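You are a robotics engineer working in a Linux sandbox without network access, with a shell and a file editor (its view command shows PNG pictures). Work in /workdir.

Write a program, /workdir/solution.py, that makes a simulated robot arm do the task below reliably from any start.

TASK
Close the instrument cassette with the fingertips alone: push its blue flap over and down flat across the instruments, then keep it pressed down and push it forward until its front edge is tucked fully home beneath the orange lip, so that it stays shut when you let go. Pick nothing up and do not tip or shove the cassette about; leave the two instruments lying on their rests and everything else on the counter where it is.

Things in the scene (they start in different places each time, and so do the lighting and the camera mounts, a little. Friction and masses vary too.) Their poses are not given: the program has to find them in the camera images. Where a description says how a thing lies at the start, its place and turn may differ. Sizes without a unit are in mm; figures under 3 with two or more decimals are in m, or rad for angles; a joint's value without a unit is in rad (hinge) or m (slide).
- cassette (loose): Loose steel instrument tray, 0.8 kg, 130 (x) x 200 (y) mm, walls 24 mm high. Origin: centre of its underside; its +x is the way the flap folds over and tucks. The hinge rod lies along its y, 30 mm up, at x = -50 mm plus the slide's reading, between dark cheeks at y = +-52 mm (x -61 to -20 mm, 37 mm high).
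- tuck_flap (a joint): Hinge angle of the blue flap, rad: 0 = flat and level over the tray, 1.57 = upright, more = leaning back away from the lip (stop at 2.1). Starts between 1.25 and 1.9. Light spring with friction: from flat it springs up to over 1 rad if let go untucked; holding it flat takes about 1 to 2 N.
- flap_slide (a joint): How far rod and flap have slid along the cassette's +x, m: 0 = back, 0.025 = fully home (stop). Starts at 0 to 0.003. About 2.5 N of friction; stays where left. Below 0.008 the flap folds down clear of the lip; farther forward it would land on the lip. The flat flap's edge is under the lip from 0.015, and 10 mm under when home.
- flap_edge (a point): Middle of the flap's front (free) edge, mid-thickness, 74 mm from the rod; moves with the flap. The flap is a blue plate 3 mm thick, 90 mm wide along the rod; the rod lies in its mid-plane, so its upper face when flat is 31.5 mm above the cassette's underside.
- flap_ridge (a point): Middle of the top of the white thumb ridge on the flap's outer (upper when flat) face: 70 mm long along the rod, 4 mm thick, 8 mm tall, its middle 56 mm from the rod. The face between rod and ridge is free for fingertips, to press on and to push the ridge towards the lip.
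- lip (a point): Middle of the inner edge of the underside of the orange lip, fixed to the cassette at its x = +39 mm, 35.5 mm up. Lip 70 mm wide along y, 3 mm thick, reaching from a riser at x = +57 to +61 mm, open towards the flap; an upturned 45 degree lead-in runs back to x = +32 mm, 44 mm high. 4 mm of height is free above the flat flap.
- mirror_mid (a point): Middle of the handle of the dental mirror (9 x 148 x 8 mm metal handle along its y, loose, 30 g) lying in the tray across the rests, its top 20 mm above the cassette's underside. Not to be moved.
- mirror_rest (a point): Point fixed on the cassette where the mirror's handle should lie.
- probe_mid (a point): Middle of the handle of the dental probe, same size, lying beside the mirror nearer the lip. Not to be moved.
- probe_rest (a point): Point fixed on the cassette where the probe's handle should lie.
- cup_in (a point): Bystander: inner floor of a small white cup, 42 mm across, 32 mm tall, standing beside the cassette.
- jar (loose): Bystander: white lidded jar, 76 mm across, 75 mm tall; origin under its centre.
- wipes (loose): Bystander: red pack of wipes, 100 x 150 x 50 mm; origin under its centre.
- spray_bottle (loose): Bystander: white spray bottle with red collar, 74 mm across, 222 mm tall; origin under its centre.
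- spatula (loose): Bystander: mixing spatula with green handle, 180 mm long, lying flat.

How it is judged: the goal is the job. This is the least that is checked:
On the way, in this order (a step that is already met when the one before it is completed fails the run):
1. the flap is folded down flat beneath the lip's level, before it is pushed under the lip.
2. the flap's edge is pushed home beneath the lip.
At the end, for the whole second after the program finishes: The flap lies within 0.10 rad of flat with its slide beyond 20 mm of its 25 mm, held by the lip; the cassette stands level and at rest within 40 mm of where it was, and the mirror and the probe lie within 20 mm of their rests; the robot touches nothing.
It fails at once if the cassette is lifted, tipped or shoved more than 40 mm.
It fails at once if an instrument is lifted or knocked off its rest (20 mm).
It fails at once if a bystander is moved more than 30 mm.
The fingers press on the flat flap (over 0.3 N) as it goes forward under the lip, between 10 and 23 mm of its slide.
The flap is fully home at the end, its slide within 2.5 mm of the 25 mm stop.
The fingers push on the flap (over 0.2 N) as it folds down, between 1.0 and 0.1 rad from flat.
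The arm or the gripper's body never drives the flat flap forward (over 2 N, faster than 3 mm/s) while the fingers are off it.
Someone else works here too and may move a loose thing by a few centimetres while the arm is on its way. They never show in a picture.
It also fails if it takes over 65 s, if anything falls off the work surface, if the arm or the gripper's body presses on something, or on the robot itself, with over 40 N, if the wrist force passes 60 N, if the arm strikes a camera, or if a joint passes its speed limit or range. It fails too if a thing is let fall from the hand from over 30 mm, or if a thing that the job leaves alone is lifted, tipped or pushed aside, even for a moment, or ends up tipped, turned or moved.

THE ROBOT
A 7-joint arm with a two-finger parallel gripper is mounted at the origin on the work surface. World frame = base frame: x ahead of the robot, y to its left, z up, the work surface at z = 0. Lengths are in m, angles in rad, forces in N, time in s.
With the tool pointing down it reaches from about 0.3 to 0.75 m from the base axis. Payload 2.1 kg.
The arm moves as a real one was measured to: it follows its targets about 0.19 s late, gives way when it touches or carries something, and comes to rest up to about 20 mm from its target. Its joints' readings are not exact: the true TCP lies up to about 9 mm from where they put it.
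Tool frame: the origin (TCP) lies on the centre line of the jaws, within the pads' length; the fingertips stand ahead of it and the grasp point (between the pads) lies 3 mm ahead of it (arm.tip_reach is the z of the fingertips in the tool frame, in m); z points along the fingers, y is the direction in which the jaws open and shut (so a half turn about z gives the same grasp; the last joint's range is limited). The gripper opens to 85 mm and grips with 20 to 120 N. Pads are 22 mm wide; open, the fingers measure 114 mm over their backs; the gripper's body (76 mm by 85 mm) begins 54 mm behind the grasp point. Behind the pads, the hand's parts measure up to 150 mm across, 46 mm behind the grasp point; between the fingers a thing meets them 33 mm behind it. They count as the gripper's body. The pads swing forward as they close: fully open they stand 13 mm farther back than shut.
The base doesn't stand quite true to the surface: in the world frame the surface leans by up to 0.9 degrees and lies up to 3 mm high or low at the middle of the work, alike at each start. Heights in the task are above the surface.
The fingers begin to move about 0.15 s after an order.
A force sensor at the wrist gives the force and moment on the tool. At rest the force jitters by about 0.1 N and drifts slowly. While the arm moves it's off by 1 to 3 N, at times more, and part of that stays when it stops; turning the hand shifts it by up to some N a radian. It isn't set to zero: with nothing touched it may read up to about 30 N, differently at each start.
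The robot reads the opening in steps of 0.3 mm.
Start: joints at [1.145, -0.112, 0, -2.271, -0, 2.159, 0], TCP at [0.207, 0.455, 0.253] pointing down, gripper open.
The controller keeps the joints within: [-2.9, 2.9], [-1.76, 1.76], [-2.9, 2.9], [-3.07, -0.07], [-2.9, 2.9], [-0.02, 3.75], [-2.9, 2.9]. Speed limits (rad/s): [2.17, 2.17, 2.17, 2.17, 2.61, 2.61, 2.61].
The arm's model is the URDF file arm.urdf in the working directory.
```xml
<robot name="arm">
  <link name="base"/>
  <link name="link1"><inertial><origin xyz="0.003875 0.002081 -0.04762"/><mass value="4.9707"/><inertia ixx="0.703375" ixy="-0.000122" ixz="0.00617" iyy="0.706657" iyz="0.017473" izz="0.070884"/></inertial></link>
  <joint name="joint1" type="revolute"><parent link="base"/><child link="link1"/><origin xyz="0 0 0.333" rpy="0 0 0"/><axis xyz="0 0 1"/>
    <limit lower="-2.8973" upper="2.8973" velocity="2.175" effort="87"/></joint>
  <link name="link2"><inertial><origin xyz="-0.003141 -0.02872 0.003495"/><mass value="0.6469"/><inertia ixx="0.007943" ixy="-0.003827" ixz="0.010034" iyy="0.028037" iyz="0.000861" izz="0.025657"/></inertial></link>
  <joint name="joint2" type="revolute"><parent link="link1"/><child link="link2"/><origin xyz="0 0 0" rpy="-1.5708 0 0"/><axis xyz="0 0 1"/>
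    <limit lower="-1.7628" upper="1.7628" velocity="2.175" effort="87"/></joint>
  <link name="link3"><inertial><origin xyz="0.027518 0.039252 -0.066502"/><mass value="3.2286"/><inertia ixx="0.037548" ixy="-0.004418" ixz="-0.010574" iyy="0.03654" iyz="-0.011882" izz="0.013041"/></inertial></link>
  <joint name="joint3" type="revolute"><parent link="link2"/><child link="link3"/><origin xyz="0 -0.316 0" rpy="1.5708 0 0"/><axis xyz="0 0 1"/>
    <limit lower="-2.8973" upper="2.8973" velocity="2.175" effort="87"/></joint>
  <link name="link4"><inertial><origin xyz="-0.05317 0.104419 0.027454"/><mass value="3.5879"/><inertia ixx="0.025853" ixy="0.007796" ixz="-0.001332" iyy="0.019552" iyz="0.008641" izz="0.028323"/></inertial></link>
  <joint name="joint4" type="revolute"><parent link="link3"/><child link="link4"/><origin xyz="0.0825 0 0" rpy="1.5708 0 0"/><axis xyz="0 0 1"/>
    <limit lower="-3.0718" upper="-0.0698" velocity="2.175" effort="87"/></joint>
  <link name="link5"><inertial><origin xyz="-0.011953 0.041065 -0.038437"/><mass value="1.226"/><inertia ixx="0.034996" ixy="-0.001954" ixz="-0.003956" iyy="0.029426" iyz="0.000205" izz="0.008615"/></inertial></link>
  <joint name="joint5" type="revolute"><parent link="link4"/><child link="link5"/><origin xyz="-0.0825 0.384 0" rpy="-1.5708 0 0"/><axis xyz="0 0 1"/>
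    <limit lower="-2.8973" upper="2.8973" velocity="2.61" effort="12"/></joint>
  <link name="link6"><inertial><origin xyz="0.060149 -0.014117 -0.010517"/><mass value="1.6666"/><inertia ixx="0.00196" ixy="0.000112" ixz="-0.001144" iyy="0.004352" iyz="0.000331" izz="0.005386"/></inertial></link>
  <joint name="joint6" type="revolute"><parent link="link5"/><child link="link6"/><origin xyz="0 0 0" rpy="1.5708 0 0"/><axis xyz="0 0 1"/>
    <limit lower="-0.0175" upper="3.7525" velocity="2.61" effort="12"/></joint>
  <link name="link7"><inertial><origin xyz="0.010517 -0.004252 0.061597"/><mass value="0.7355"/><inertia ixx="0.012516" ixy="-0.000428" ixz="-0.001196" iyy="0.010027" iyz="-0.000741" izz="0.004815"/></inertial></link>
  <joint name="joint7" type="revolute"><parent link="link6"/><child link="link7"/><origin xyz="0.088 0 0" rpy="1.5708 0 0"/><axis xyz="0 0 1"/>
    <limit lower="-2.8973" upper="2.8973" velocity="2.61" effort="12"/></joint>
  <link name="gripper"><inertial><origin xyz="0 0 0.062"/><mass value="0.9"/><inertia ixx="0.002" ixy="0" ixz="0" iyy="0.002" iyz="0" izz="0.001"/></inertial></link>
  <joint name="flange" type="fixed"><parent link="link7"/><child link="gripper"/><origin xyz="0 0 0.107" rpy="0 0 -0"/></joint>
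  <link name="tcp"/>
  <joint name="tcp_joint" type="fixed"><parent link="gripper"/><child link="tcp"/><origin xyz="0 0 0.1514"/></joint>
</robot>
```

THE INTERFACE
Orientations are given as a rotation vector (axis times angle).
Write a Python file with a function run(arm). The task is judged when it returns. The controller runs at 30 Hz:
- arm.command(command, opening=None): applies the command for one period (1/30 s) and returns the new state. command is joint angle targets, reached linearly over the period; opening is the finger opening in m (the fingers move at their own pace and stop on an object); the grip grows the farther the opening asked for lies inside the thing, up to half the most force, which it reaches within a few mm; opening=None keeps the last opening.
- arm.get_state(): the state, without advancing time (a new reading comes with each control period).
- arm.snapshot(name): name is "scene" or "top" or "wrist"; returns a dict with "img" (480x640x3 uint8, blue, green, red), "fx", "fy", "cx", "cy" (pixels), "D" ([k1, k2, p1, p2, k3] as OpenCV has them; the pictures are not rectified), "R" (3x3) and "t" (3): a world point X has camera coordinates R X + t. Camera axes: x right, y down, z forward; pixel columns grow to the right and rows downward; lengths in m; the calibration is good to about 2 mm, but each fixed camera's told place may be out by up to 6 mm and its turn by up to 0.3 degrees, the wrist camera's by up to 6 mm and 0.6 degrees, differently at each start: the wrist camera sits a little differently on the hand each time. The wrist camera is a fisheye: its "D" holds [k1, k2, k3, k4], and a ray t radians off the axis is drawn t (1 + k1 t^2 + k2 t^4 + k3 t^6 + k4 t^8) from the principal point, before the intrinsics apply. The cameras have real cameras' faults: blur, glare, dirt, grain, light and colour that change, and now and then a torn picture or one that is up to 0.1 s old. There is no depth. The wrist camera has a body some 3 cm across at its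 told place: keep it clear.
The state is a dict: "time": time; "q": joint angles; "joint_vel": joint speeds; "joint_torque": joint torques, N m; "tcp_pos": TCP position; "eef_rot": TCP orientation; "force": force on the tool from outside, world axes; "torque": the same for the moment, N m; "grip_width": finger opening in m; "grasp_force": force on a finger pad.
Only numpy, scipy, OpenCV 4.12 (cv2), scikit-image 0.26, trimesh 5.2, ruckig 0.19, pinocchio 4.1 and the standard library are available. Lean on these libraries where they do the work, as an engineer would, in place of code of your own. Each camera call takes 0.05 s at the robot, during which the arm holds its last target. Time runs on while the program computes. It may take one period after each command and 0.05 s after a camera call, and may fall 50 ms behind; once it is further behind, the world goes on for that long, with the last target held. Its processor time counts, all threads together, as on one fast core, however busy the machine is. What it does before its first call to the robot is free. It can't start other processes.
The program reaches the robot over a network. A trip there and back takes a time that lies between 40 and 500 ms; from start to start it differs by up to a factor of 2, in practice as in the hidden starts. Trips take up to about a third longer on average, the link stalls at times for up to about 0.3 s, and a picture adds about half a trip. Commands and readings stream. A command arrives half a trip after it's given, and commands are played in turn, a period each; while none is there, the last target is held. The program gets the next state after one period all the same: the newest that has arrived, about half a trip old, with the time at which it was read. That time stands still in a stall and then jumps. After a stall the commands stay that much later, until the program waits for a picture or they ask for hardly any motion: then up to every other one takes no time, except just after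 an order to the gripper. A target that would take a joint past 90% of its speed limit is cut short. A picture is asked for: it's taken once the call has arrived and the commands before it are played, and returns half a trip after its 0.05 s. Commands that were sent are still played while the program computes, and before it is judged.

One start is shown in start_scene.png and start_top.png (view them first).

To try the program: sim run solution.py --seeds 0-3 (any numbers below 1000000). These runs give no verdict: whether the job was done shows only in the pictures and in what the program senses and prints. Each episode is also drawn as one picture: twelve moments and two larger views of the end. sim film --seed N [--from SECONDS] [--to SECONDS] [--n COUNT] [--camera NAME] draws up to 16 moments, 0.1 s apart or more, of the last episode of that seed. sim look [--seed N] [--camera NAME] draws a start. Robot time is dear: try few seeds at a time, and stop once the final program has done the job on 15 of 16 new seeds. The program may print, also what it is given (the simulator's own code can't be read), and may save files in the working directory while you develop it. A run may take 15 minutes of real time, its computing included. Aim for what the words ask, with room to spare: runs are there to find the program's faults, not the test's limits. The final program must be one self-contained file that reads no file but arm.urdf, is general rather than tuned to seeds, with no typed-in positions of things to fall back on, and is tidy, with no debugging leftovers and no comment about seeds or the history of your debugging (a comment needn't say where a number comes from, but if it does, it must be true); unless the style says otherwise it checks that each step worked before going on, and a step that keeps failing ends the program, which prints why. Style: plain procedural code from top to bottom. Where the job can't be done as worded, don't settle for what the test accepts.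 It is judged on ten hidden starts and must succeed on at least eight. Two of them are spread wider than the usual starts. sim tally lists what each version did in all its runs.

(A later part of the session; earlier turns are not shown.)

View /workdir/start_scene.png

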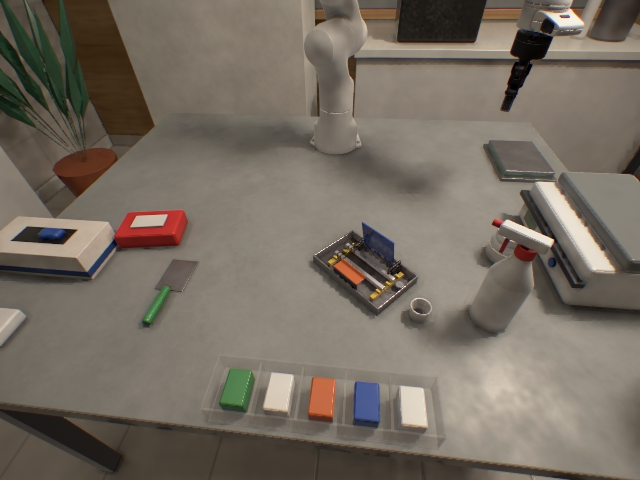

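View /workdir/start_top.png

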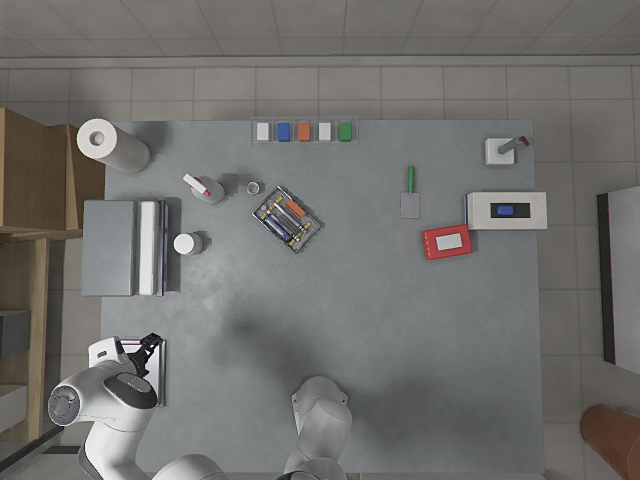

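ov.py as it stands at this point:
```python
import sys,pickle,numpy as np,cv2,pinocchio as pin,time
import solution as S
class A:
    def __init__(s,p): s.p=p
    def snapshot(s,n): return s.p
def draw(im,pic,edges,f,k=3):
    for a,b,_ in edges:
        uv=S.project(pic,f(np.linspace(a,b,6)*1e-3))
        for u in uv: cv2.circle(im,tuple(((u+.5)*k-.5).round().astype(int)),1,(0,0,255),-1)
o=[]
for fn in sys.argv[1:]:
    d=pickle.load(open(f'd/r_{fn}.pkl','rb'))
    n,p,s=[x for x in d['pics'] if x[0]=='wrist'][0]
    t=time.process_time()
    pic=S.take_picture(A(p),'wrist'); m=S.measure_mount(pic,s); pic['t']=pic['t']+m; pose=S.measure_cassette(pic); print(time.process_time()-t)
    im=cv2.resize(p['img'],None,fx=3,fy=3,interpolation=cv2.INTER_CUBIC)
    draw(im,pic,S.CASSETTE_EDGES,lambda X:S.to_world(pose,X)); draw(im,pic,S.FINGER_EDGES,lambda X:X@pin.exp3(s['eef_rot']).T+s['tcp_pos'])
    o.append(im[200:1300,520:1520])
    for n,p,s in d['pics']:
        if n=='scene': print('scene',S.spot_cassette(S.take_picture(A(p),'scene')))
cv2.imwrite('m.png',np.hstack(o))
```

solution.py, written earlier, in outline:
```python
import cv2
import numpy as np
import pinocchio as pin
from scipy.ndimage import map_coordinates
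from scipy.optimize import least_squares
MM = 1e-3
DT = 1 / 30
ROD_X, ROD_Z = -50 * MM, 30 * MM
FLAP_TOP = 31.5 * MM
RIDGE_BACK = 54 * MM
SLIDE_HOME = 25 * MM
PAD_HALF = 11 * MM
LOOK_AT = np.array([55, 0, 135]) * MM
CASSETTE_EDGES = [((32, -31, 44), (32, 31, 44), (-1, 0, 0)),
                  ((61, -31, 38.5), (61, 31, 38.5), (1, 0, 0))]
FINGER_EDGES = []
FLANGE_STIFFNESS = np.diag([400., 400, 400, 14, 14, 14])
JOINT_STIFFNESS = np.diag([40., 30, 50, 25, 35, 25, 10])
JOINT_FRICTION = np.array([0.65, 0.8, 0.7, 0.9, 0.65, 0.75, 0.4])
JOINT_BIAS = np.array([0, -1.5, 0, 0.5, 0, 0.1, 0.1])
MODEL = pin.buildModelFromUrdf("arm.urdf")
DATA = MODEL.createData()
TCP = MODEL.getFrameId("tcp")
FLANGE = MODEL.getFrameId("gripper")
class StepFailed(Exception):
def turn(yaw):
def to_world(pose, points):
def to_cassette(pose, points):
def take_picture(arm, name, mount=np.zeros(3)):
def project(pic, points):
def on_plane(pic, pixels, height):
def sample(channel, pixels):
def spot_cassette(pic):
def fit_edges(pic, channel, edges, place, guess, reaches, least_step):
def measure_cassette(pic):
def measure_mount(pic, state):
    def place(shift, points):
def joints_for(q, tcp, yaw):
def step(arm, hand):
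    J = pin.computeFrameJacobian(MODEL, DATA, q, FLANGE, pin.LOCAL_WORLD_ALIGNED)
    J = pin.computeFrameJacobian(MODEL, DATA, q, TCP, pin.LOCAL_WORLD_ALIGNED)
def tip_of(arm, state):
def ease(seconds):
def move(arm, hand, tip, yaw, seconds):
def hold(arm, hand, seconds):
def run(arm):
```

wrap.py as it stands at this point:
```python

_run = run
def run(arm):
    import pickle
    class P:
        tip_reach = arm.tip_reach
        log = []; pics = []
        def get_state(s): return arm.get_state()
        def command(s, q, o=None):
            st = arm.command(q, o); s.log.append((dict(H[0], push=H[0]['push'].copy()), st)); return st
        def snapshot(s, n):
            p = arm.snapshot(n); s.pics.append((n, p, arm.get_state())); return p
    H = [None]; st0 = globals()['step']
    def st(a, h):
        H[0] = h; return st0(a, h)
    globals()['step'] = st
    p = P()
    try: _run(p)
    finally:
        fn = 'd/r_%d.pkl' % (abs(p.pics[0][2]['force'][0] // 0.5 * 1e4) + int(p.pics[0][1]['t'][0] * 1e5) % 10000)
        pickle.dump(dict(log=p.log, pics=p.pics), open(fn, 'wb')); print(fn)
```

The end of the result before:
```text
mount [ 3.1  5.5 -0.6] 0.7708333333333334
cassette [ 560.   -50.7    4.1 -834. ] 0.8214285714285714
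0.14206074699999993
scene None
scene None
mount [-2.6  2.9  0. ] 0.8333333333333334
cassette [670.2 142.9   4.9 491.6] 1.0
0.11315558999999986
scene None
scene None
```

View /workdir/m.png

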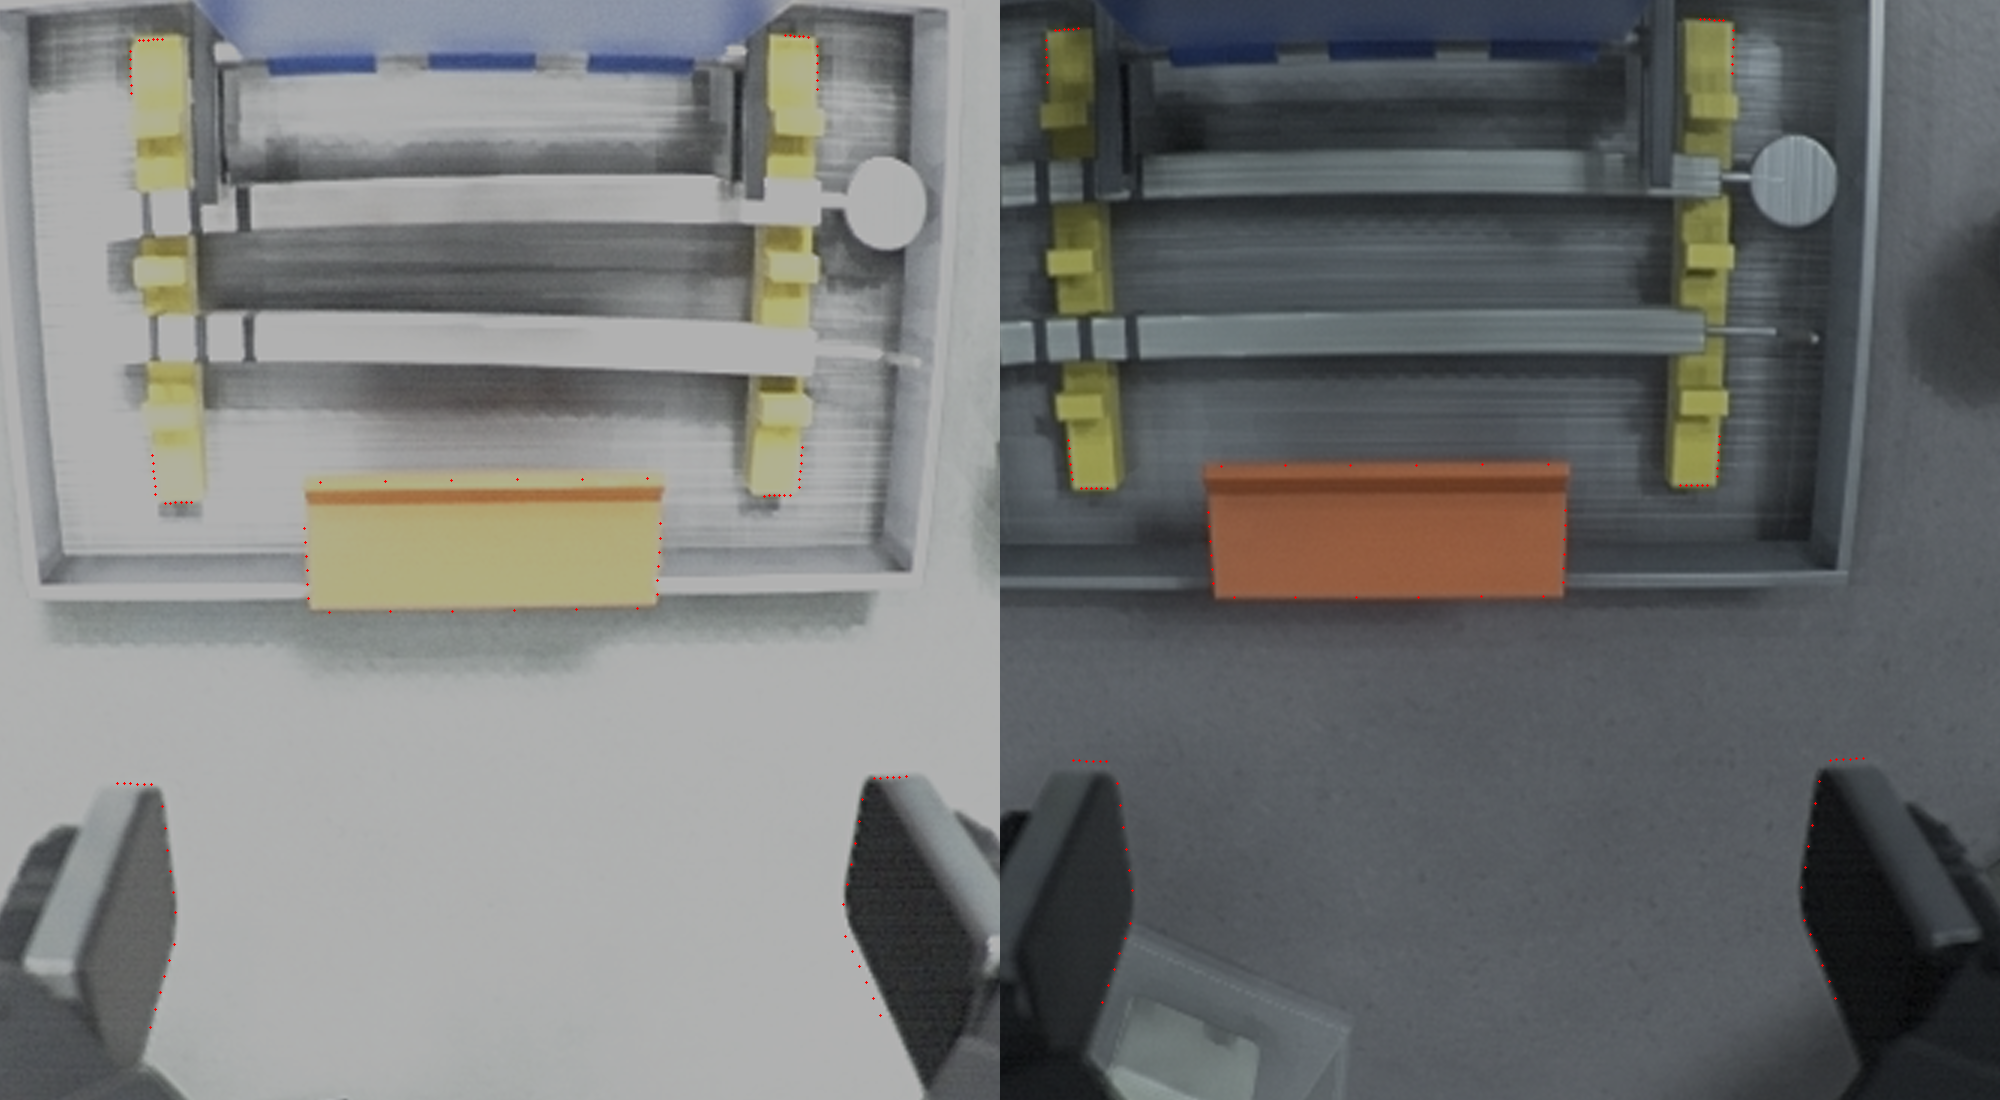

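```bash
cd /workdir; cat > t.py <<'E'
import sys,pickle,numpy as np,cv2,pinocchio as pin
import solution as S
class A:
    def __init__(s,p): s.p=p
    def snapshot(s,n): return s.p
o=[]
for fn in (99134,27867):
    d=pickle.load(open(f'd/r_{fn}.pkl','rb'))
    n,p,s=[x for x in d['pics'] if x[0]=='wrist'][0]
    pic=S.take_picture(A(p),'wrist')
    for w in (9,9.5,10,10.5):
        S.FINGER_EDGES[:]=[e for side in (-1,1) for e in [((-w, 44.2 * side, 9), (-w, 48 * side, 9), (0, 0, 1)),((-7, 42.7 * side, 9), (7, 42.7 * side, 9), (0, -side, 0)),((w, 42.7 * side, 6), (w, 42.7 * side, -10), (0, -side, 0))]]
        print(w,end=' '); S.measure_mount(pic,s)
    r=[]
    for n,p,s in d['pics']:
        if n=='scene':
            pic=S.take_picture(A(p),'scene'); v=p['img'].copy(); v[pic['warm']>30]=(0,0,255)
            c=S.project(pic,s['tcp_pos'][None]*[1,1,0])[0].astype(int) if not r else c
            r+=[cv2.resize(a[c[1]-100:c[1]+50,c[0]-75:c[0]+75],None,fx=3,fy=3,interpolation=cv2.INTER_NEAREST) for a in (p['img'],v)]
    o.append(np.hstack(r))
cv2.imwrite('m.png',np.vstack(o))
E
python t.py
```

View /workdir/m.png

```text
9 mount [ 3.2  4.7 -0.1] 0.8695652173913043
9.5 mount [ 3.3  4.6 -0.2] 1.0
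10 mount [ 3.4  4.7 -0.6] 0.9782608695652174
10.5 mount [ 3.3  5.  -0.5] 0.7608695652173914
9 mount [-2.6  4.3  1. ] 0.8260869565217391
9.5 mount [-2.6  3.5  1. ] 0.9782608695652174
10 mount [-2.6  3.6  0.6] 1.0
10.5 mount [-2.6  3.6  0.1] 1.0
```

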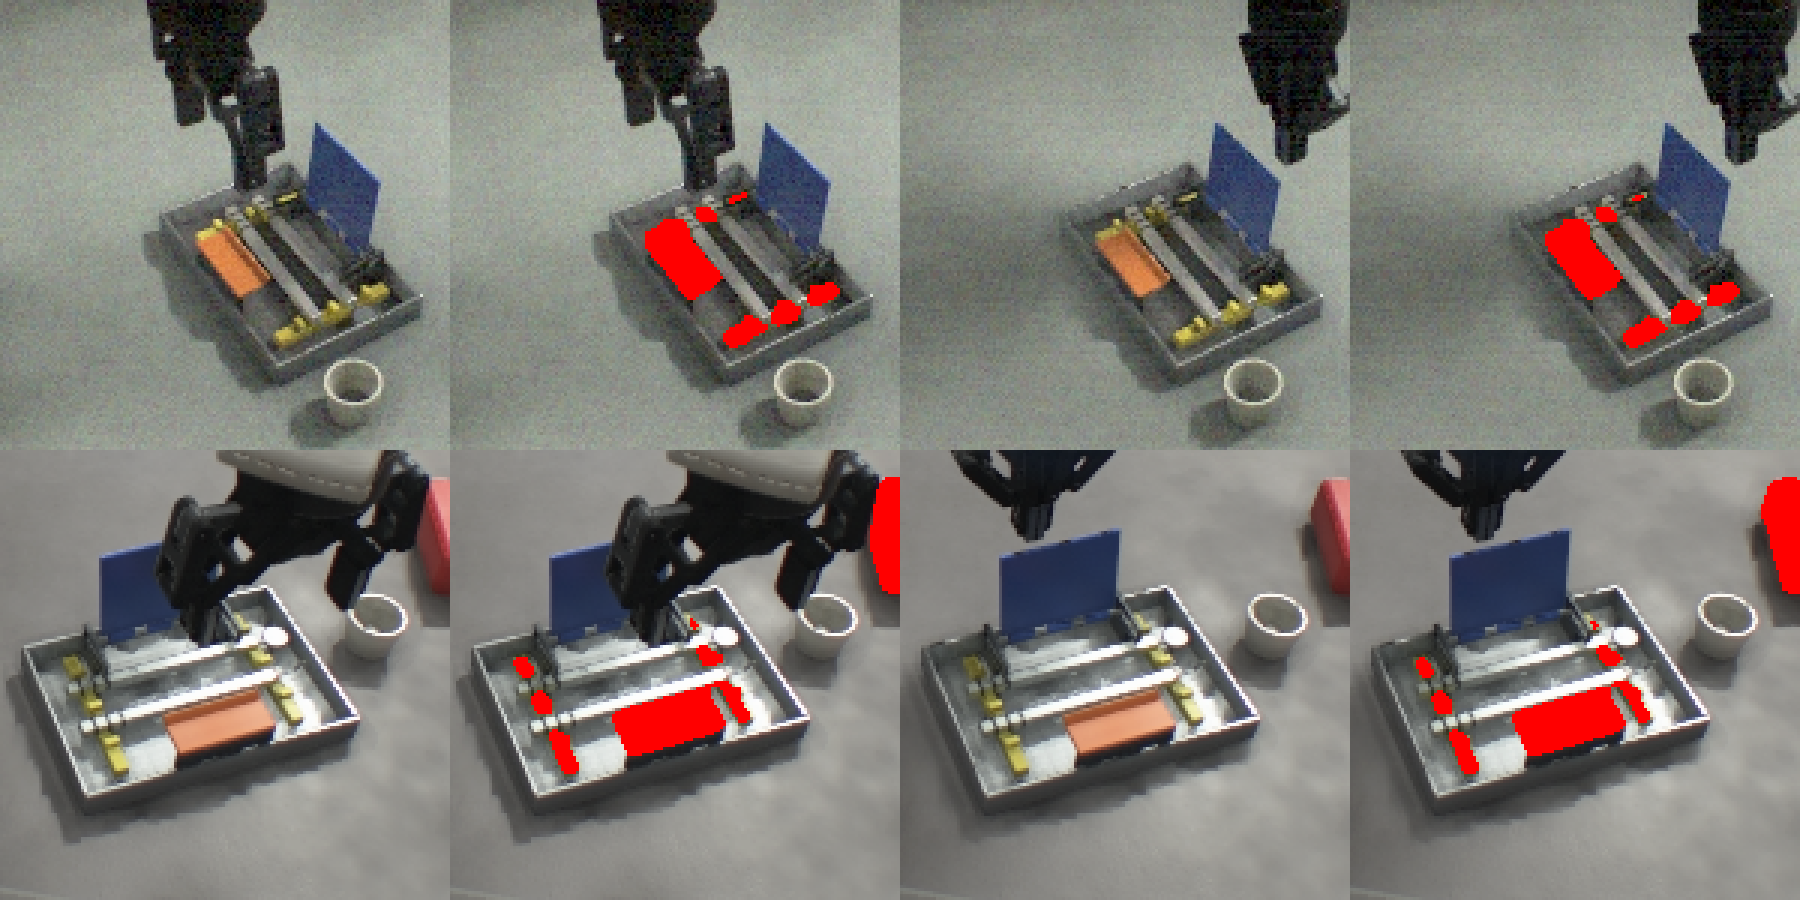

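```bash
cd /workdir; cat > solution.py <<'E'
"""Close the instrument cassette with the shut fingertips.

The top camera finds the cassette and the wrist camera measures it. The fingertips go down behind
the flap, fold it over along an arc, press it flat and draw it forward to its stop. The press is
firm, because it is what keeps the cassette from sliding on the counter. A last look from above
confirms that the flap is home.

A pose is [x, y, z, yaw] of the cassette in the world. Units: m, rad, N and s unless noted.
"""
import cv2
import numpy as np
import pinocchio as pin
from scipy.ndimage import map_coordinates
from scipy.optimize import least_squares

MM = 1e-3
DT = 1 / 30

# The job, in the cassette's frame.
ROD = np.array([-50, 0, 30]) * MM
FLAP_TOP = 31.5 * MM
SLIDE_HOME = 25 * MM
SLIDE_GOOD = 23.7 * MM
PAD_HALF = 11 * MM
CLEAR_HEIGHT = 135 * MM          # fingertips pass over the upright flap
LOOK_X = 52 * MM                 # fingertips ahead of the lip: the wrist camera sees the whole tray
BEHIND_X = -105 * MM             # fingertips behind the flap at its farthest lean
FOLD_HEIGHT = 70 * MM            # below the thumb ridge of the standing flap
PRESS_RADIUS = 44 * MM           # from the rod to the fingertips' front edge, short of the ridge
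TOUCH_FORCE = 5.0
PRESS_FORCE = 16.0
MAX_REACH = 0.765
TRAVEL_HEIGHT = 0.30             # above the tallest bystander
LAST_FOLD_TIME = 36.0            # latest starts that still finish within the time limit
LAST_PUSH_TIME = 47.0

# Outlines for the pictures, as (from, to, outward direction) with the ends in mm.
# The lip and the yellow rests, in the cassette's frame:
CASSETTE_EDGES = [((32, -31, 44), (32, 31, 44), (-1, 0, 0)),
                  ((61, -31, 38.5), (61, 31, 38.5), (1, 0, 0))]
# The flap's blue parts, from the rod:
FLAP_EDGES = [((54, -30, 1.5), (54, 30, 1.5), (1, 0, 0)),
              ((-4, -7, 0), (-4, 7, 0), (-1, 0, 0))]
# The open pads, in the tool frame:
PAD_EDGES = []
for side in (-1, 1):
    CASSETTE_EDGES += [((43, 35 * side, 38.5), (58, 35 * side, 38.5), (0, side, 0)),
                       ((-52, 71 * side, 12), (-43, 71 * side, 12), (0, side, 0)),
                       ((35, 71 * side, 12), (44, 71 * side, 12), (0, side, 0)),
                       ((-54, 64 * side, 12), (-54, 69 * side, 12), (-1, 0, 0)),
                       ((46, 63 * side, 12), (46, 69 * side, 12), (1, 0, 0))]
    FLAP_EDGES += [((-4, 23 * side, 0), (-4, 37 * side, 0), (-1, 0, 0)),
                   ((12, 45 * side, 1.5), (66, 45 * side, 1.5), (0, side, 0)),
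                   ((74, 39 * side, 1.5), (74, 43 * side, 1.5), (1, 0, 0))]
    PAD_EDGES += [((-10, 44.2 * side, 9), (-10, 48 * side, 9), (0, 0, 1)),
                  ((-7, 42.7 * side, 9), (7, 42.7 * side, 9), (0, -side, 0)),
                  ((10, 42.7 * side, 6), (10, 42.7 * side, -10), (0, -side, 0))]

# How the arm gives way, estimated from its joint errors and torques at rest.
FLANGE_STIFFNESS = np.diag([400., 400, 400, 14, 14, 14])
JOINT_STIFFNESS = np.diag([40., 30, 50, 25, 35, 25, 10])
JOINT_FRICTION = np.array([0.65, 0.8, 0.7, 0.9, 0.65, 0.75, 0.4])
JOINT_BIAS = np.array([0, -1.5, 0, 0.5, 0, 0.1, 0.1])

MODEL = pin.buildModelFromUrdf("arm.urdf")
DATA = MODEL.createData()
TCP = MODEL.getFrameId("tcp")
FLANGE = MODEL.getFrameId("gripper")


class StepFailed(Exception):
    """A step's check was not met."""


def turn(yaw):
    return pin.exp3(np.array([0, 0, yaw], float))


def to_world(pose, points):
    return np.asarray(points) @ turn(pose[3]).T + pose[:3]


def to_cassette(pose, points):
    return (np.asarray(points) - pose[:3]) @ turn(pose[3])


# ---------------------------------------------------------------- pictures

def take_picture(arm, name):
    """A snapshot with a grey channel and a 'warm' one (orange and yellow high, blue low)."""
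    pic = dict(arm.snapshot(name))
    pic["lens"] = cv2.fisheye if name == "wrist" else cv2
    pic["K"] = np.array([[pic["fx"], 0, pic["cx"]], [0, pic["fy"], pic["cy"]], [0, 0, 1]])
    img = cv2.GaussianBlur(pic["img"].astype(np.float32), (0, 0), 0.8)
    cast = np.median(img[::8, ::8].reshape(-1, 3), axis=0) + 1
    blue, green, red = (c * g for c, g in zip(cv2.split(img), cast.mean() / cast))
    pic["warm"] = red - blue
    pic["grey"] = (red + green + blue) / 3
    return pic


def project(pic, points):
    seen = (points @ pic["R"].T + pic["t"]).reshape(-1, 1, 3)
    pixels = pic["lens"].projectPoints(seen, np.zeros(3), np.zeros(3), pic["K"], pic["D"])[0]
    return pixels.reshape(-1, 2)


def on_plane(pic, pixels, height):
    flat = pic["lens"].undistortPoints(pixels.astype(float).reshape(-1, 1, 2), pic["K"], pic["D"])
    rays = np.c_[flat.reshape(-1, 2), np.ones(len(pixels))] @ pic["R"]
    eye = -pic["R"].T @ pic["t"]
    return eye + rays * ((height - eye[2]) / rays[:, 2:])


def sample(channel, pixels):
    return map_coordinates(channel, [pixels[..., 1], pixels[..., 0]], order=1, mode="nearest")


def spot_cassette(pic):
    """Rough pose from a warm patch the size of the lip with both rests beside it, or None."""
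    probes = np.array([(x, y, 12) for y in (-66, 66, -88, 88) for x in (-48, -38, 30, 40)]) * MM
    best, best_score = None, 12
    for level in (30, 50, 75):
        mask = (pic["warm"] > level).astype(np.uint8)
        for outline in cv2.findContours(mask, cv2.RETR_LIST, cv2.CHAIN_APPROX_SIMPLE)[0]:
            if not 40 < cv2.contourArea(outline) < 15000:
                continue
            outline_mm = on_plane(pic, outline[:, 0], 40 * MM)[:, :2] / MM
            centre, size, angle = cv2.minAreaRect(outline_mm.astype(np.float32))
            if not (55 < max(size) < 88 and 18 < min(size) < 48):
                continue
            across = np.radians(angle) + (np.pi / 2 if size[0] > size[1] else 0)
            for yaw in across + np.add.outer([0, np.pi], np.linspace(-0.12, 0.12, 7)).ravel():
                origin = (np.r_[centre, 0] - 46.5 * turn(yaw)[:, 0]) * MM
                pose = np.r_[origin, np.angle(np.exp(1j * yaw))]
                warmth = sample(pic["warm"], project(pic, to_world(pose, probes)))
                score = np.sort(warmth[:8] - warmth[8:])[1:5].mean()
                if score > best_score:
                    best, best_score = pose, score
    return best


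def fit_edges(pic, channel, edges, place, guess, reach, least_drop):
    """Fit the parameters of place(params, points) so that the edges lie where the channel drops.

    Returns the parameters and the share of the outline that the picture confirms.
    """
    rows = []
    for start, end, direction in edges:
        span = np.subtract(end, start)
        length = np.linalg.norm(span)
        for point in np.linspace(start, end, int(np.clip(length / 1.5, 4, 12))):
            rows.append((point, point + span / length, point + direction))
    points, along, outside = np.transpose(rows, (1, 0, 2)) * MM
    params = np.array(guess, float)
    for radius in (reach, reach / 2, 3):
        pixels = project(pic, place(params, points))
        normals = (project(pic, place(params, along)) - pixels)[:, ::-1] * (1, -1)
        outward = project(pic, place(params, outside)) - pixels
        normals[np.sum(normals * outward, axis=1) < 0] *= -1
        normals /= np.linalg.norm(normals, axis=1, keepdims=True)
        probes = pixels + np.arange(-radius, radius + 0.1, 0.25)[:, None, None] * normals
        drop = sample(channel, probes - normals) - sample(channel, probes + normals)
        found = probes[drop.argmax(axis=0), np.arange(len(points))]
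        clear = drop.max(axis=0) > least_drop
        fit = least_squares(
            lambda p: clear * np.sum((project(pic, place(p, points)) - found) * normals, axis=1),
            params, loss="cauchy", f_scale=radius / 4, x_scale=MM, max_nfev=12)
        params = fit.x
    return params, np.mean(clear & (np.abs(fit.fun) < 1.5))


def measure_mount(pic, state):
    """Correction to the wrist camera's told place, from where the open pads show, or None."""
    tool = pin.exp3(np.asarray(state["eef_rot"]))

    def place(shift, points):
        return points @ tool.T + state["tcp_pos"] + shift @ pic["R"]

    darkness = -np.log(pic["grey"] + 10)
    fits = [fit_edges(pic, darkness, PAD_EDGES, place, (0, y * MM, 0), 16, 0.04) for y in (-2, 3)]
    shift, share = max(fits, key=lambda fit: fit[1])
    return shift if share > 0.6 and np.linalg.norm(shift) < 12 * MM else None


def measure_cassette(pic, rough):
    pose, share = fit_edges(pic, pic["warm"], CASSETTE_EDGES, to_world, rough, 10, 5)
    return pose if share > 0.6 and abs(pose[2]) < 25 * MM else None


def measure_slide(pic, pose):
    """The slide of a flap that lies shut against the lip, or None if it does not lie there."""
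    raised = pin.exp3(np.array([0, -0.045, 0]))

    def place(slide, points):
        return to_world(pose, points @ raised.T + ROD + (slide[0], 0, 0))

    fits = [fit_edges(pic, -pic["warm"], FLAP_EDGES, place, [s * MM], 8, 5) for s in (24, 18)]
    slide, share = max(fits, key=lambda fit: fit[1])
    return slide[0] if share > 0.65 else None


def lip_shift(before, after, pose):
    """How many pixels the lip has moved between two pictures from one fixed camera."""
    u, v = project(before, to_world(pose, [(46.5 * MM, 0, 40 * MM)]))[0]
    patch = cv2.getRectSubPix(before["warm"], (51, 41), (u, v))
    around = cv2.getRectSubPix(after["warm"], (131, 121), (u, v))
    best = cv2.minMaxLoc(cv2.matchTemplate(around, patch, cv2.TM_CCOEFF))[3]
    return np.linalg.norm(np.subtract(best, 40))


# ---------------------------------------------------------------- motion

def tip_of(arm, state):
    return state["tcp_pos"] + pin.exp3(np.asarray(state["eef_rot"]))[:, 2] * arm.tip_reach


def new_hand(arm):
    """What the hand is asked to do, and what it last felt."""
    state = arm.get_state()
    x_axis = pin.exp3(np.asarray(state["eef_rot"]))[:, 0]
    return {"tip": tip_of(arm, state), "yaw": np.arctan2(x_axis[1], x_axis[0]),
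            "opening": 0.085, "press": 0.0,         # press: downward force asked of the arm
            "q": np.array(state["q"]),
            "friction_sign": np.zeros(7),
            "mount": None,                          # correction to the wrist camera's place
            "force_zero": np.array(state["force"]),
            "force": np.zeros(3),                   # smoothed, along the hand's heading, left and up
            "force_limit": np.inf}


def joints_for(q, tcp, yaw):
    """Joint angles near q that put the tool at tcp, pointing down."""
    rotation = turn(yaw) @ np.diag([1., -1, -1])
    for _ in range(3):
        jac = pin.computeFrameJacobian(MODEL, DATA, q, TCP, pin.LOCAL_WORLD_ALIGNED)
        pin.framesForwardKinematics(MODEL, DATA, q)
        now = DATA.oMf[TCP]
        miss = np.r_[tcp - now.translation, pin.log3(rotation @ now.rotation.T)]
        q = q + jac.T @ np.linalg.solve(jac @ jac.T + 1e-4 * np.eye(6), miss)
    return q


def step(arm, hand):
    """One control period. The targets lead by as much as friction and the press make the arm give."""
    q = joints_for(hand["q"], hand["tip"] + (0, 0, arm.tip_reach), hand["yaw"])
    hand["friction_sign"] = np.clip(hand["friction_sign"] + (q - hand["q"]) / 0.002, -1, 1)
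    hand["q"] = q
    jac = pin.computeFrameJacobian(MODEL, DATA, q, FLANGE, pin.LOCAL_WORLD_ALIGNED)
    stiffness = jac.T @ FLANGE_STIFFNESS @ jac + JOINT_STIFFNESS
    jac = pin.computeFrameJacobian(MODEL, DATA, q, TCP, pin.LOCAL_WORLD_ALIGNED)
    torque = JOINT_BIAS + JOINT_FRICTION * hand["friction_sign"] - jac[2] * hand["press"]
    state = arm.command(q + np.linalg.solve(stiffness, torque), hand["opening"])
    felt = (state["force"] - hand["force_zero"]) @ turn(hand["yaw"])
    hand["force"] = hand["force"] + 0.25 * (felt - hand["force"])
    if np.linalg.norm(hand["force"]) > hand["force_limit"]:
        raise StepFailed(f"the hand met an unexpected force of {np.round(hand['force'], 1)} N")
    return state


def hold(arm, hand, seconds):
    return [step(arm, hand) for _ in range(round(seconds / DT))]


def ease(seconds):
    u = np.linspace(0, 1, round(seconds / DT) + 1)[1:]
    return u ** 3 * (10 - 15 * u + 6 * u * u)


def move(arm, hand, tip, yaw=None, speed=0.13):
    """Take the fingertips along a straight line, at a mean of at most speed."""
    tip0, yaw0 = hand["tip"], hand["yaw"]
    swing = 0.0 if yaw is None else yaw - yaw0
    for u in ease(max(0.7, np.linalg.norm(tip - tip0) / speed, abs(swing) / 0.8)):
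        hand["tip"], hand["yaw"] = tip0 + u * (tip - tip0), yaw0 + u * swing
        step(arm, hand)


def zero_force(arm, hand):
    hand["force_zero"] = np.mean([state["force"] for state in hold(arm, hand, 0.2)], axis=0)
    hand["force"] = np.zeros(3)


def step_pressing(arm, hand, force):
    """One control period that brings the downward force nearer to force."""
    change = np.clip(0.8 * (force - hand["force"][2]), -8, 8) * DT
    hand["press"] = np.clip(hand["press"] + change, 0, force + 10)
    return step(arm, hand)


# ---------------------------------------------------------------- steps

def find_cassette(arm):
    for name in ("top", "top", "scene", "top", "scene"):
        pose = spot_cassette(take_picture(arm, name))
        if pose is not None:
            return pose
    raise StepFailed("the fixed cameras do not show the cassette")


def look_point(pose, extra_height=0.0):
    point = to_world(pose, (LOOK_X, 0, CLEAR_HEIGHT + extra_height))
    point[:2] *= min(1, MAX_REACH / np.linalg.norm(point[:2]))
    return point


def inspect(arm, hand, pose):
    """Measure from above until two pictures agree. Returns the pose and the shut flap's slide."""
    extra_height = 0.0
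    for _ in range(4):
        aim = look_point(pose, extra_height)
        move(arm, hand, aim, pose[3])
        hold(arm, hand, 0.4)
        readings, spotted = [], False
        for _ in range(4):
            pic = take_picture(arm, "wrist")
            if hand["opening"] > 0:
                mount = measure_mount(pic, arm.get_state())
                hand["mount"] = hand["mount"] if mount is None else mount
            if hand["mount"] is not None:
                pic["t"] = pic["t"] + hand["mount"]
            rough = spot_cassette(pic)
            fine = measure_cassette(pic, pose if rough is None else rough)
            if fine is None and rough is None:
                continue
            pose, spotted = rough if fine is None else fine, True
            if np.linalg.norm(look_point(pose) - aim) > 25 * MM:
                break
            if fine is None:
                continue
            slide = measure_slide(pic, pose)
            reading = np.r_[pose[:3], 0.1 * pose[3], slide or 0]
            if any(np.abs(reading - earlier).max() < 1.5 * MM for earlier in readings):
                return pose, slide
            readings.append(reading)
        extra_height = 0.0 if spotted else 0.08
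    raise StepFailed("the wrist camera gives no steady view of the cassette")


def go_behind_flap(arm, hand, pose):
    """Shut the fingers and lower them behind the flap; check that the cassette has stayed put."""
    before = take_picture(arm, "scene")
    zero_force(arm, hand)
    hand["opening"], hand["force_limit"] = 0.0, 8.0
    move(arm, hand, to_world(pose, (BEHIND_X, 0, CLEAR_HEIGHT)), pose[3])
    move(arm, hand, to_world(pose, (BEHIND_X, 0, FOLD_HEIGHT)), speed=0.06)
    hold(arm, hand, 0.3)
    if all(lip_shift(before, take_picture(arm, "scene"), pose) > 2.5 for _ in range(2)):
        raise StepFailed("the cassette has been moved")
    if arm.get_state()["grip_width"] > 3 * MM:
        raise StepFailed("the fingers did not shut")
    zero_force(arm, hand)


def fold_flap(arm, hand, pose):
    """Push the flap over, then follow it down on an arc that draws in a little towards the rod."""
    radii = PRESS_RADIUS + np.linspace(2, 0, 12) * MM
    angles = np.linspace(np.arcsin((FOLD_HEIGHT - FLAP_TOP) / radii[0]), 0, 12)
    arc = np.c_[ROD[0] + radii * np.cos(angles) - PAD_HALF, np.zeros(12), FLAP_TOP + radii * np.sin(angles)]
    way = np.vstack([hand["tip"], to_world(pose, arc)])
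    run_length = np.r_[0, np.cumsum(np.linalg.norm(np.diff(way, axis=0), axis=1))]
    hand["force_limit"] = 12.0
    for u in ease(4.5):
        hand["tip"] = np.array([np.interp(u * run_length[-1], run_length, axis) for axis in way.T])
        step(arm, hand)


def go_onto_shut_flap(arm, hand, pose, slide):
    zero_force(arm, hand)
    hand["opening"], hand["force_limit"] = 0.0, 12.0
    x = ROD[0] + slide + PRESS_RADIUS - PAD_HALF - 4 * MM
    move(arm, hand, to_world(pose, (x, 0, CLEAR_HEIGHT)), pose[3])
    move(arm, hand, to_world(pose, (x, 0, FLAP_TOP + 2 * MM)), speed=0.05)


def press_flat(arm, hand, pose):
    """Press lightly, and check by the fingertips' height that the flap lies below the lip."""
    hand["force_limit"] = PRESS_FORCE + 14
    for _ in range(round(4 / DT)):
        state = step_pressing(arm, hand, TOUCH_FORCE + 2)
        height = to_cassette(pose, tip_of(arm, state))[2] - FLAP_TOP
        if height < -8 * MM:
            raise StepFailed("the fingertips missed the flap")
        if hand["force"][2] > TOUCH_FORCE and height < 4 * MM:
            return
    raise StepFailed(f"the flap did not go flat: fingertips {height / MM:.0f} mm too high")


def slide_home(arm, hand, distance):
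    """Press firmly and draw the flap forward until it meets its stop, at most just over distance."""
    for _ in range(round(1.3 / DT)):
        state = step_pressing(arm, hand, PRESS_FORCE)
    ahead = turn(hand["yaw"])[:, 0]
    start = tip_of(arm, state)
    sliding_forces = []
    for _ in range(round(11 / DT)):
        travel = (tip_of(arm, state) - start) @ ahead
        left, resistance = distance - travel, -hand["force"][0]
        if travel > 3 * MM and left > 8 * MM:
            sliding_forces.append(resistance)
        at_stop = left < 8 * MM and sliding_forces and resistance > np.median(sliding_forces) + 1.0
        if at_stop or left < -0.5 * MM:
            return
        if resistance > 10:
            break
        speed = np.clip(0.7 * (left - 3 * MM), 2.5 * MM, 9 * MM)
        hand["tip"] = hand["tip"] + ahead * speed * DT
        state = step_pressing(arm, hand, PRESS_FORCE)
    raise StepFailed(f"the flap stuck after {travel / MM:.0f} mm, against {resistance:.1f} N")


def let_go(arm, hand, pose):
    """Take off the forward push first and the press after it, then rise clear."""
    hand["force_limit"] = np.inf
    if hand["press"] > 0:
        here = tip_of(arm, arm.get_state())
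        move(arm, hand, np.r_[here[:2], hand["tip"][2]])
        press = hand["press"]
        for u in ease(0.8):
            hand["press"] = press * (1 - u)
            step(arm, hand)
    move(arm, hand, np.r_[hand["tip"][:2], pose[2] + CLEAR_HEIGHT], speed=0.07)


def close_cassette(arm):
    hand = new_hand(arm)
    first = find_cassette(arm)
    move(arm, hand, np.r_[0.75 * look_point(first)[:2], TRAVEL_HEIGHT], first[3], speed=0.22)
    pose, slide = inspect(arm, hand, first)
    if hand["mount"] is None:
        print("The pads could not be made out: relying on the wrist camera's told place.")
    first = pose
    while slide is None or slide < SLIDE_GOOD:
        if arm.get_state()["time"] > (LAST_FOLD_TIME if slide is None else LAST_PUSH_TIME):
            raise StepFailed("the flap is not home and there is no time for another try")
        try:
            if slide is None:
                go_behind_flap(arm, hand, pose)
                fold_flap(arm, hand, pose)
            else:
                go_onto_shut_flap(arm, hand, pose, slide)
            press_flat(arm, hand, pose)
            slide_home(arm, hand, SLIDE_HOME - (slide or 0))
        except StepFailed as failure:
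            print(f"Backing off: {failure}.")
        let_go(arm, hand, pose)
        pose, slide = inspect(arm, hand, pose)
        print("The flap is open." if slide is None else f"The flap is shut, its slide at {slide / MM:.1f} mm.")
    print(f"Done. The cassette stands {np.linalg.norm((pose - first)[:2]) / MM:.1f} mm from where it was measured.")


def run(arm):
    try:
        close_cassette(arm)
    except StepFailed as failure:
        print(f"Stopped: {failure}.")
E
sed -i "s/dict(H\[0\], push=H\[0\]\['push'\].copy())/dict(H[0])/" wrap.py
cat > ov.py <<'E'
import sys,pickle,numpy as np,cv2,pinocchio as pin,time
import solution as S
np.set_printoptions(precision=1,suppress=True,linewidth=150)
class A:
    def __init__(s,p): s.p=p
    def snapshot(s,n): return s.p
fe=S.fit_edges; sh=[]
def f2(*a):
    r=fe(*a); sh.append(round(float(r[1]),2)); return r
S.fit_edges=f2
for fn in sys.argv[1:]:
    d=pickle.load(open(f'd/r_{fn}.pkl','rb')); m=0; print(fn); sc=[]
    for n,p,s in d['pics']:
        pic=S.take_picture(A(p),n); sh.clear()
        if n=='scene': sc.append(pic)
        if n!='wrist' or s['tcp_pos'][2]<.13: continue
        if s['grip_width']>.08: m_=S.measure_mount(pic,s); m=m if m_ is None else m_
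        pic['t']=pic['t']+m; r=S.spot_cassette(pic); pose=None if r is None else S.measure_cassette(pic,r)
        if pose is None: print('none',r,sh); continue
        sl=S.measure_slide(pic,pose); print('  t %.1f'%s['time'],m*1000,pose*1000,sl and round(sl*1000,1),sh)
        if not sc: p0=pose
    print('  scene',[S.lip_shift(sc[0],x,p0) for x in sc[1:]])
E
python ov.py 99134 27867
for s in $(seq 8 31); do sim look --seed $s --camera top >/dev/null; done
cat > t.py <<'E'
import solution as S,pickle,glob,cv2,numpy as np
p=pickle.load(open('d/p0.pkl','rb'))['top']
class A:
    def __init__(s,p): s.p=p
    def snapshot(s,n): return s.p
fs=sorted(glob.glob('pics/look_*.png'),key=lambda s:int(s[10:-4]))
for i,f in enumerate(fs[:8]+fs[-24:]):
    r=S.spot_cassette(S.take_picture(A(dict(p,img=cv2.imread(f))),'top')); print(i,r if r is None else r.round(3),end='; ')
E
python t.py
```

```text
99134
  t 6.1 [ 3.4  4.7 -0.6] [ 560.3  -51.5    4.3 -834.1] None [0.98, 0.98, 0.82, 0.17, 0.0]
  t 6.6 [ 3.4  4.7 -0.6] [ 560.3  -51.5    4.2 -834.5] None [0.98, 0.98, 0.82, 0.17, 0.0]
  t 36.5 [ 3.4  4.7 -0.6] [ 569.1  -59.9    4.7 -831. ] 24.1 [0.85, 0.96, 0.96]
  scene [np.float64(0.0)]
27867
  t 6.2 [-2.6  3.6  0.6] [669.5 142.5   5.2 491.7] None [1.0, 1.0, 1.0, 0.17, 0.0]
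  t 6.7 [-2.6  3.6  0.6] [669.4 142.5   5.2 491.5] None [1.0, 1.0, 1.0, 0.17, 0.0]
  t 36.7 [-2.6  3.6  0.6] [684.5 149.6   5.1 493.7] 24.8 [1.0, 1.0, 1.0]
  scene [np.float64(0.0)]
0 [ 0.558 -0.046  0.    -0.846]; 1 [0.662 0.166 0.    0.478]; 2 [ 0.612 -0.037  0.     0.249]; 3 [0.511 0.009 0.    0.406]; 4 [ 0.58  -0.097  0.     0.31 ]; 5 [ 0.502 -0.035  0.     0.289]; 6 [ 0.57   0.076  0.    -0.155]; 7 [ 0.51   0.037  0.    -0.187]; 8 [0.678 0.038 0.    0.135]; 9 [ 0.494 -0.132  0.    -0.192]; 10 [ 0.655 -0.022  0.    -0.134]; 11 [ 0.629  0.087  0.    -0.41 ]; 12 [ 0.623 -0.036  0.     0.171]; 13 [ 0.668  0.088  0.    -0.668]; 14 [0.669 0.001 0.    0.394]; 15 [ 0.544  0.08   0.    -0.726]; 16 [ 0.533 -0.229  0.     0.09 ]; 17 [ 0.641 -0.098  0.    -0.102]; 18 [ 0.639 -0.016  0.    -1.138]; 19 [ 0.548  0.04   0.    -0.532]; 20 [ 0.567 -0.072  0.     0.164]; 21 [ 0.569 -0.067  0.    -1.076]; 22 [0.666 0.166 0.    0.479]; 23 [ 0.573  0.06   0.    -0.817]; 24 [ 0.494 -0.049  0.    -0.195]; 25 [ 0.576 -0.015  0.    -0.03 ]; 26 [ 0.556 -0.142  0.    -0.09 ]; 27 [ 0.629 -0.184  0.    -0.05 ]; 28 [ 0.642  0.021  0.    -0.458]; 29 [ 0.607 -0.088  0.    -0.336]; 30 [0.507 0.041 0.    0.645]; 31 [ 0.62  -0.203  0.    -0.171];
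```

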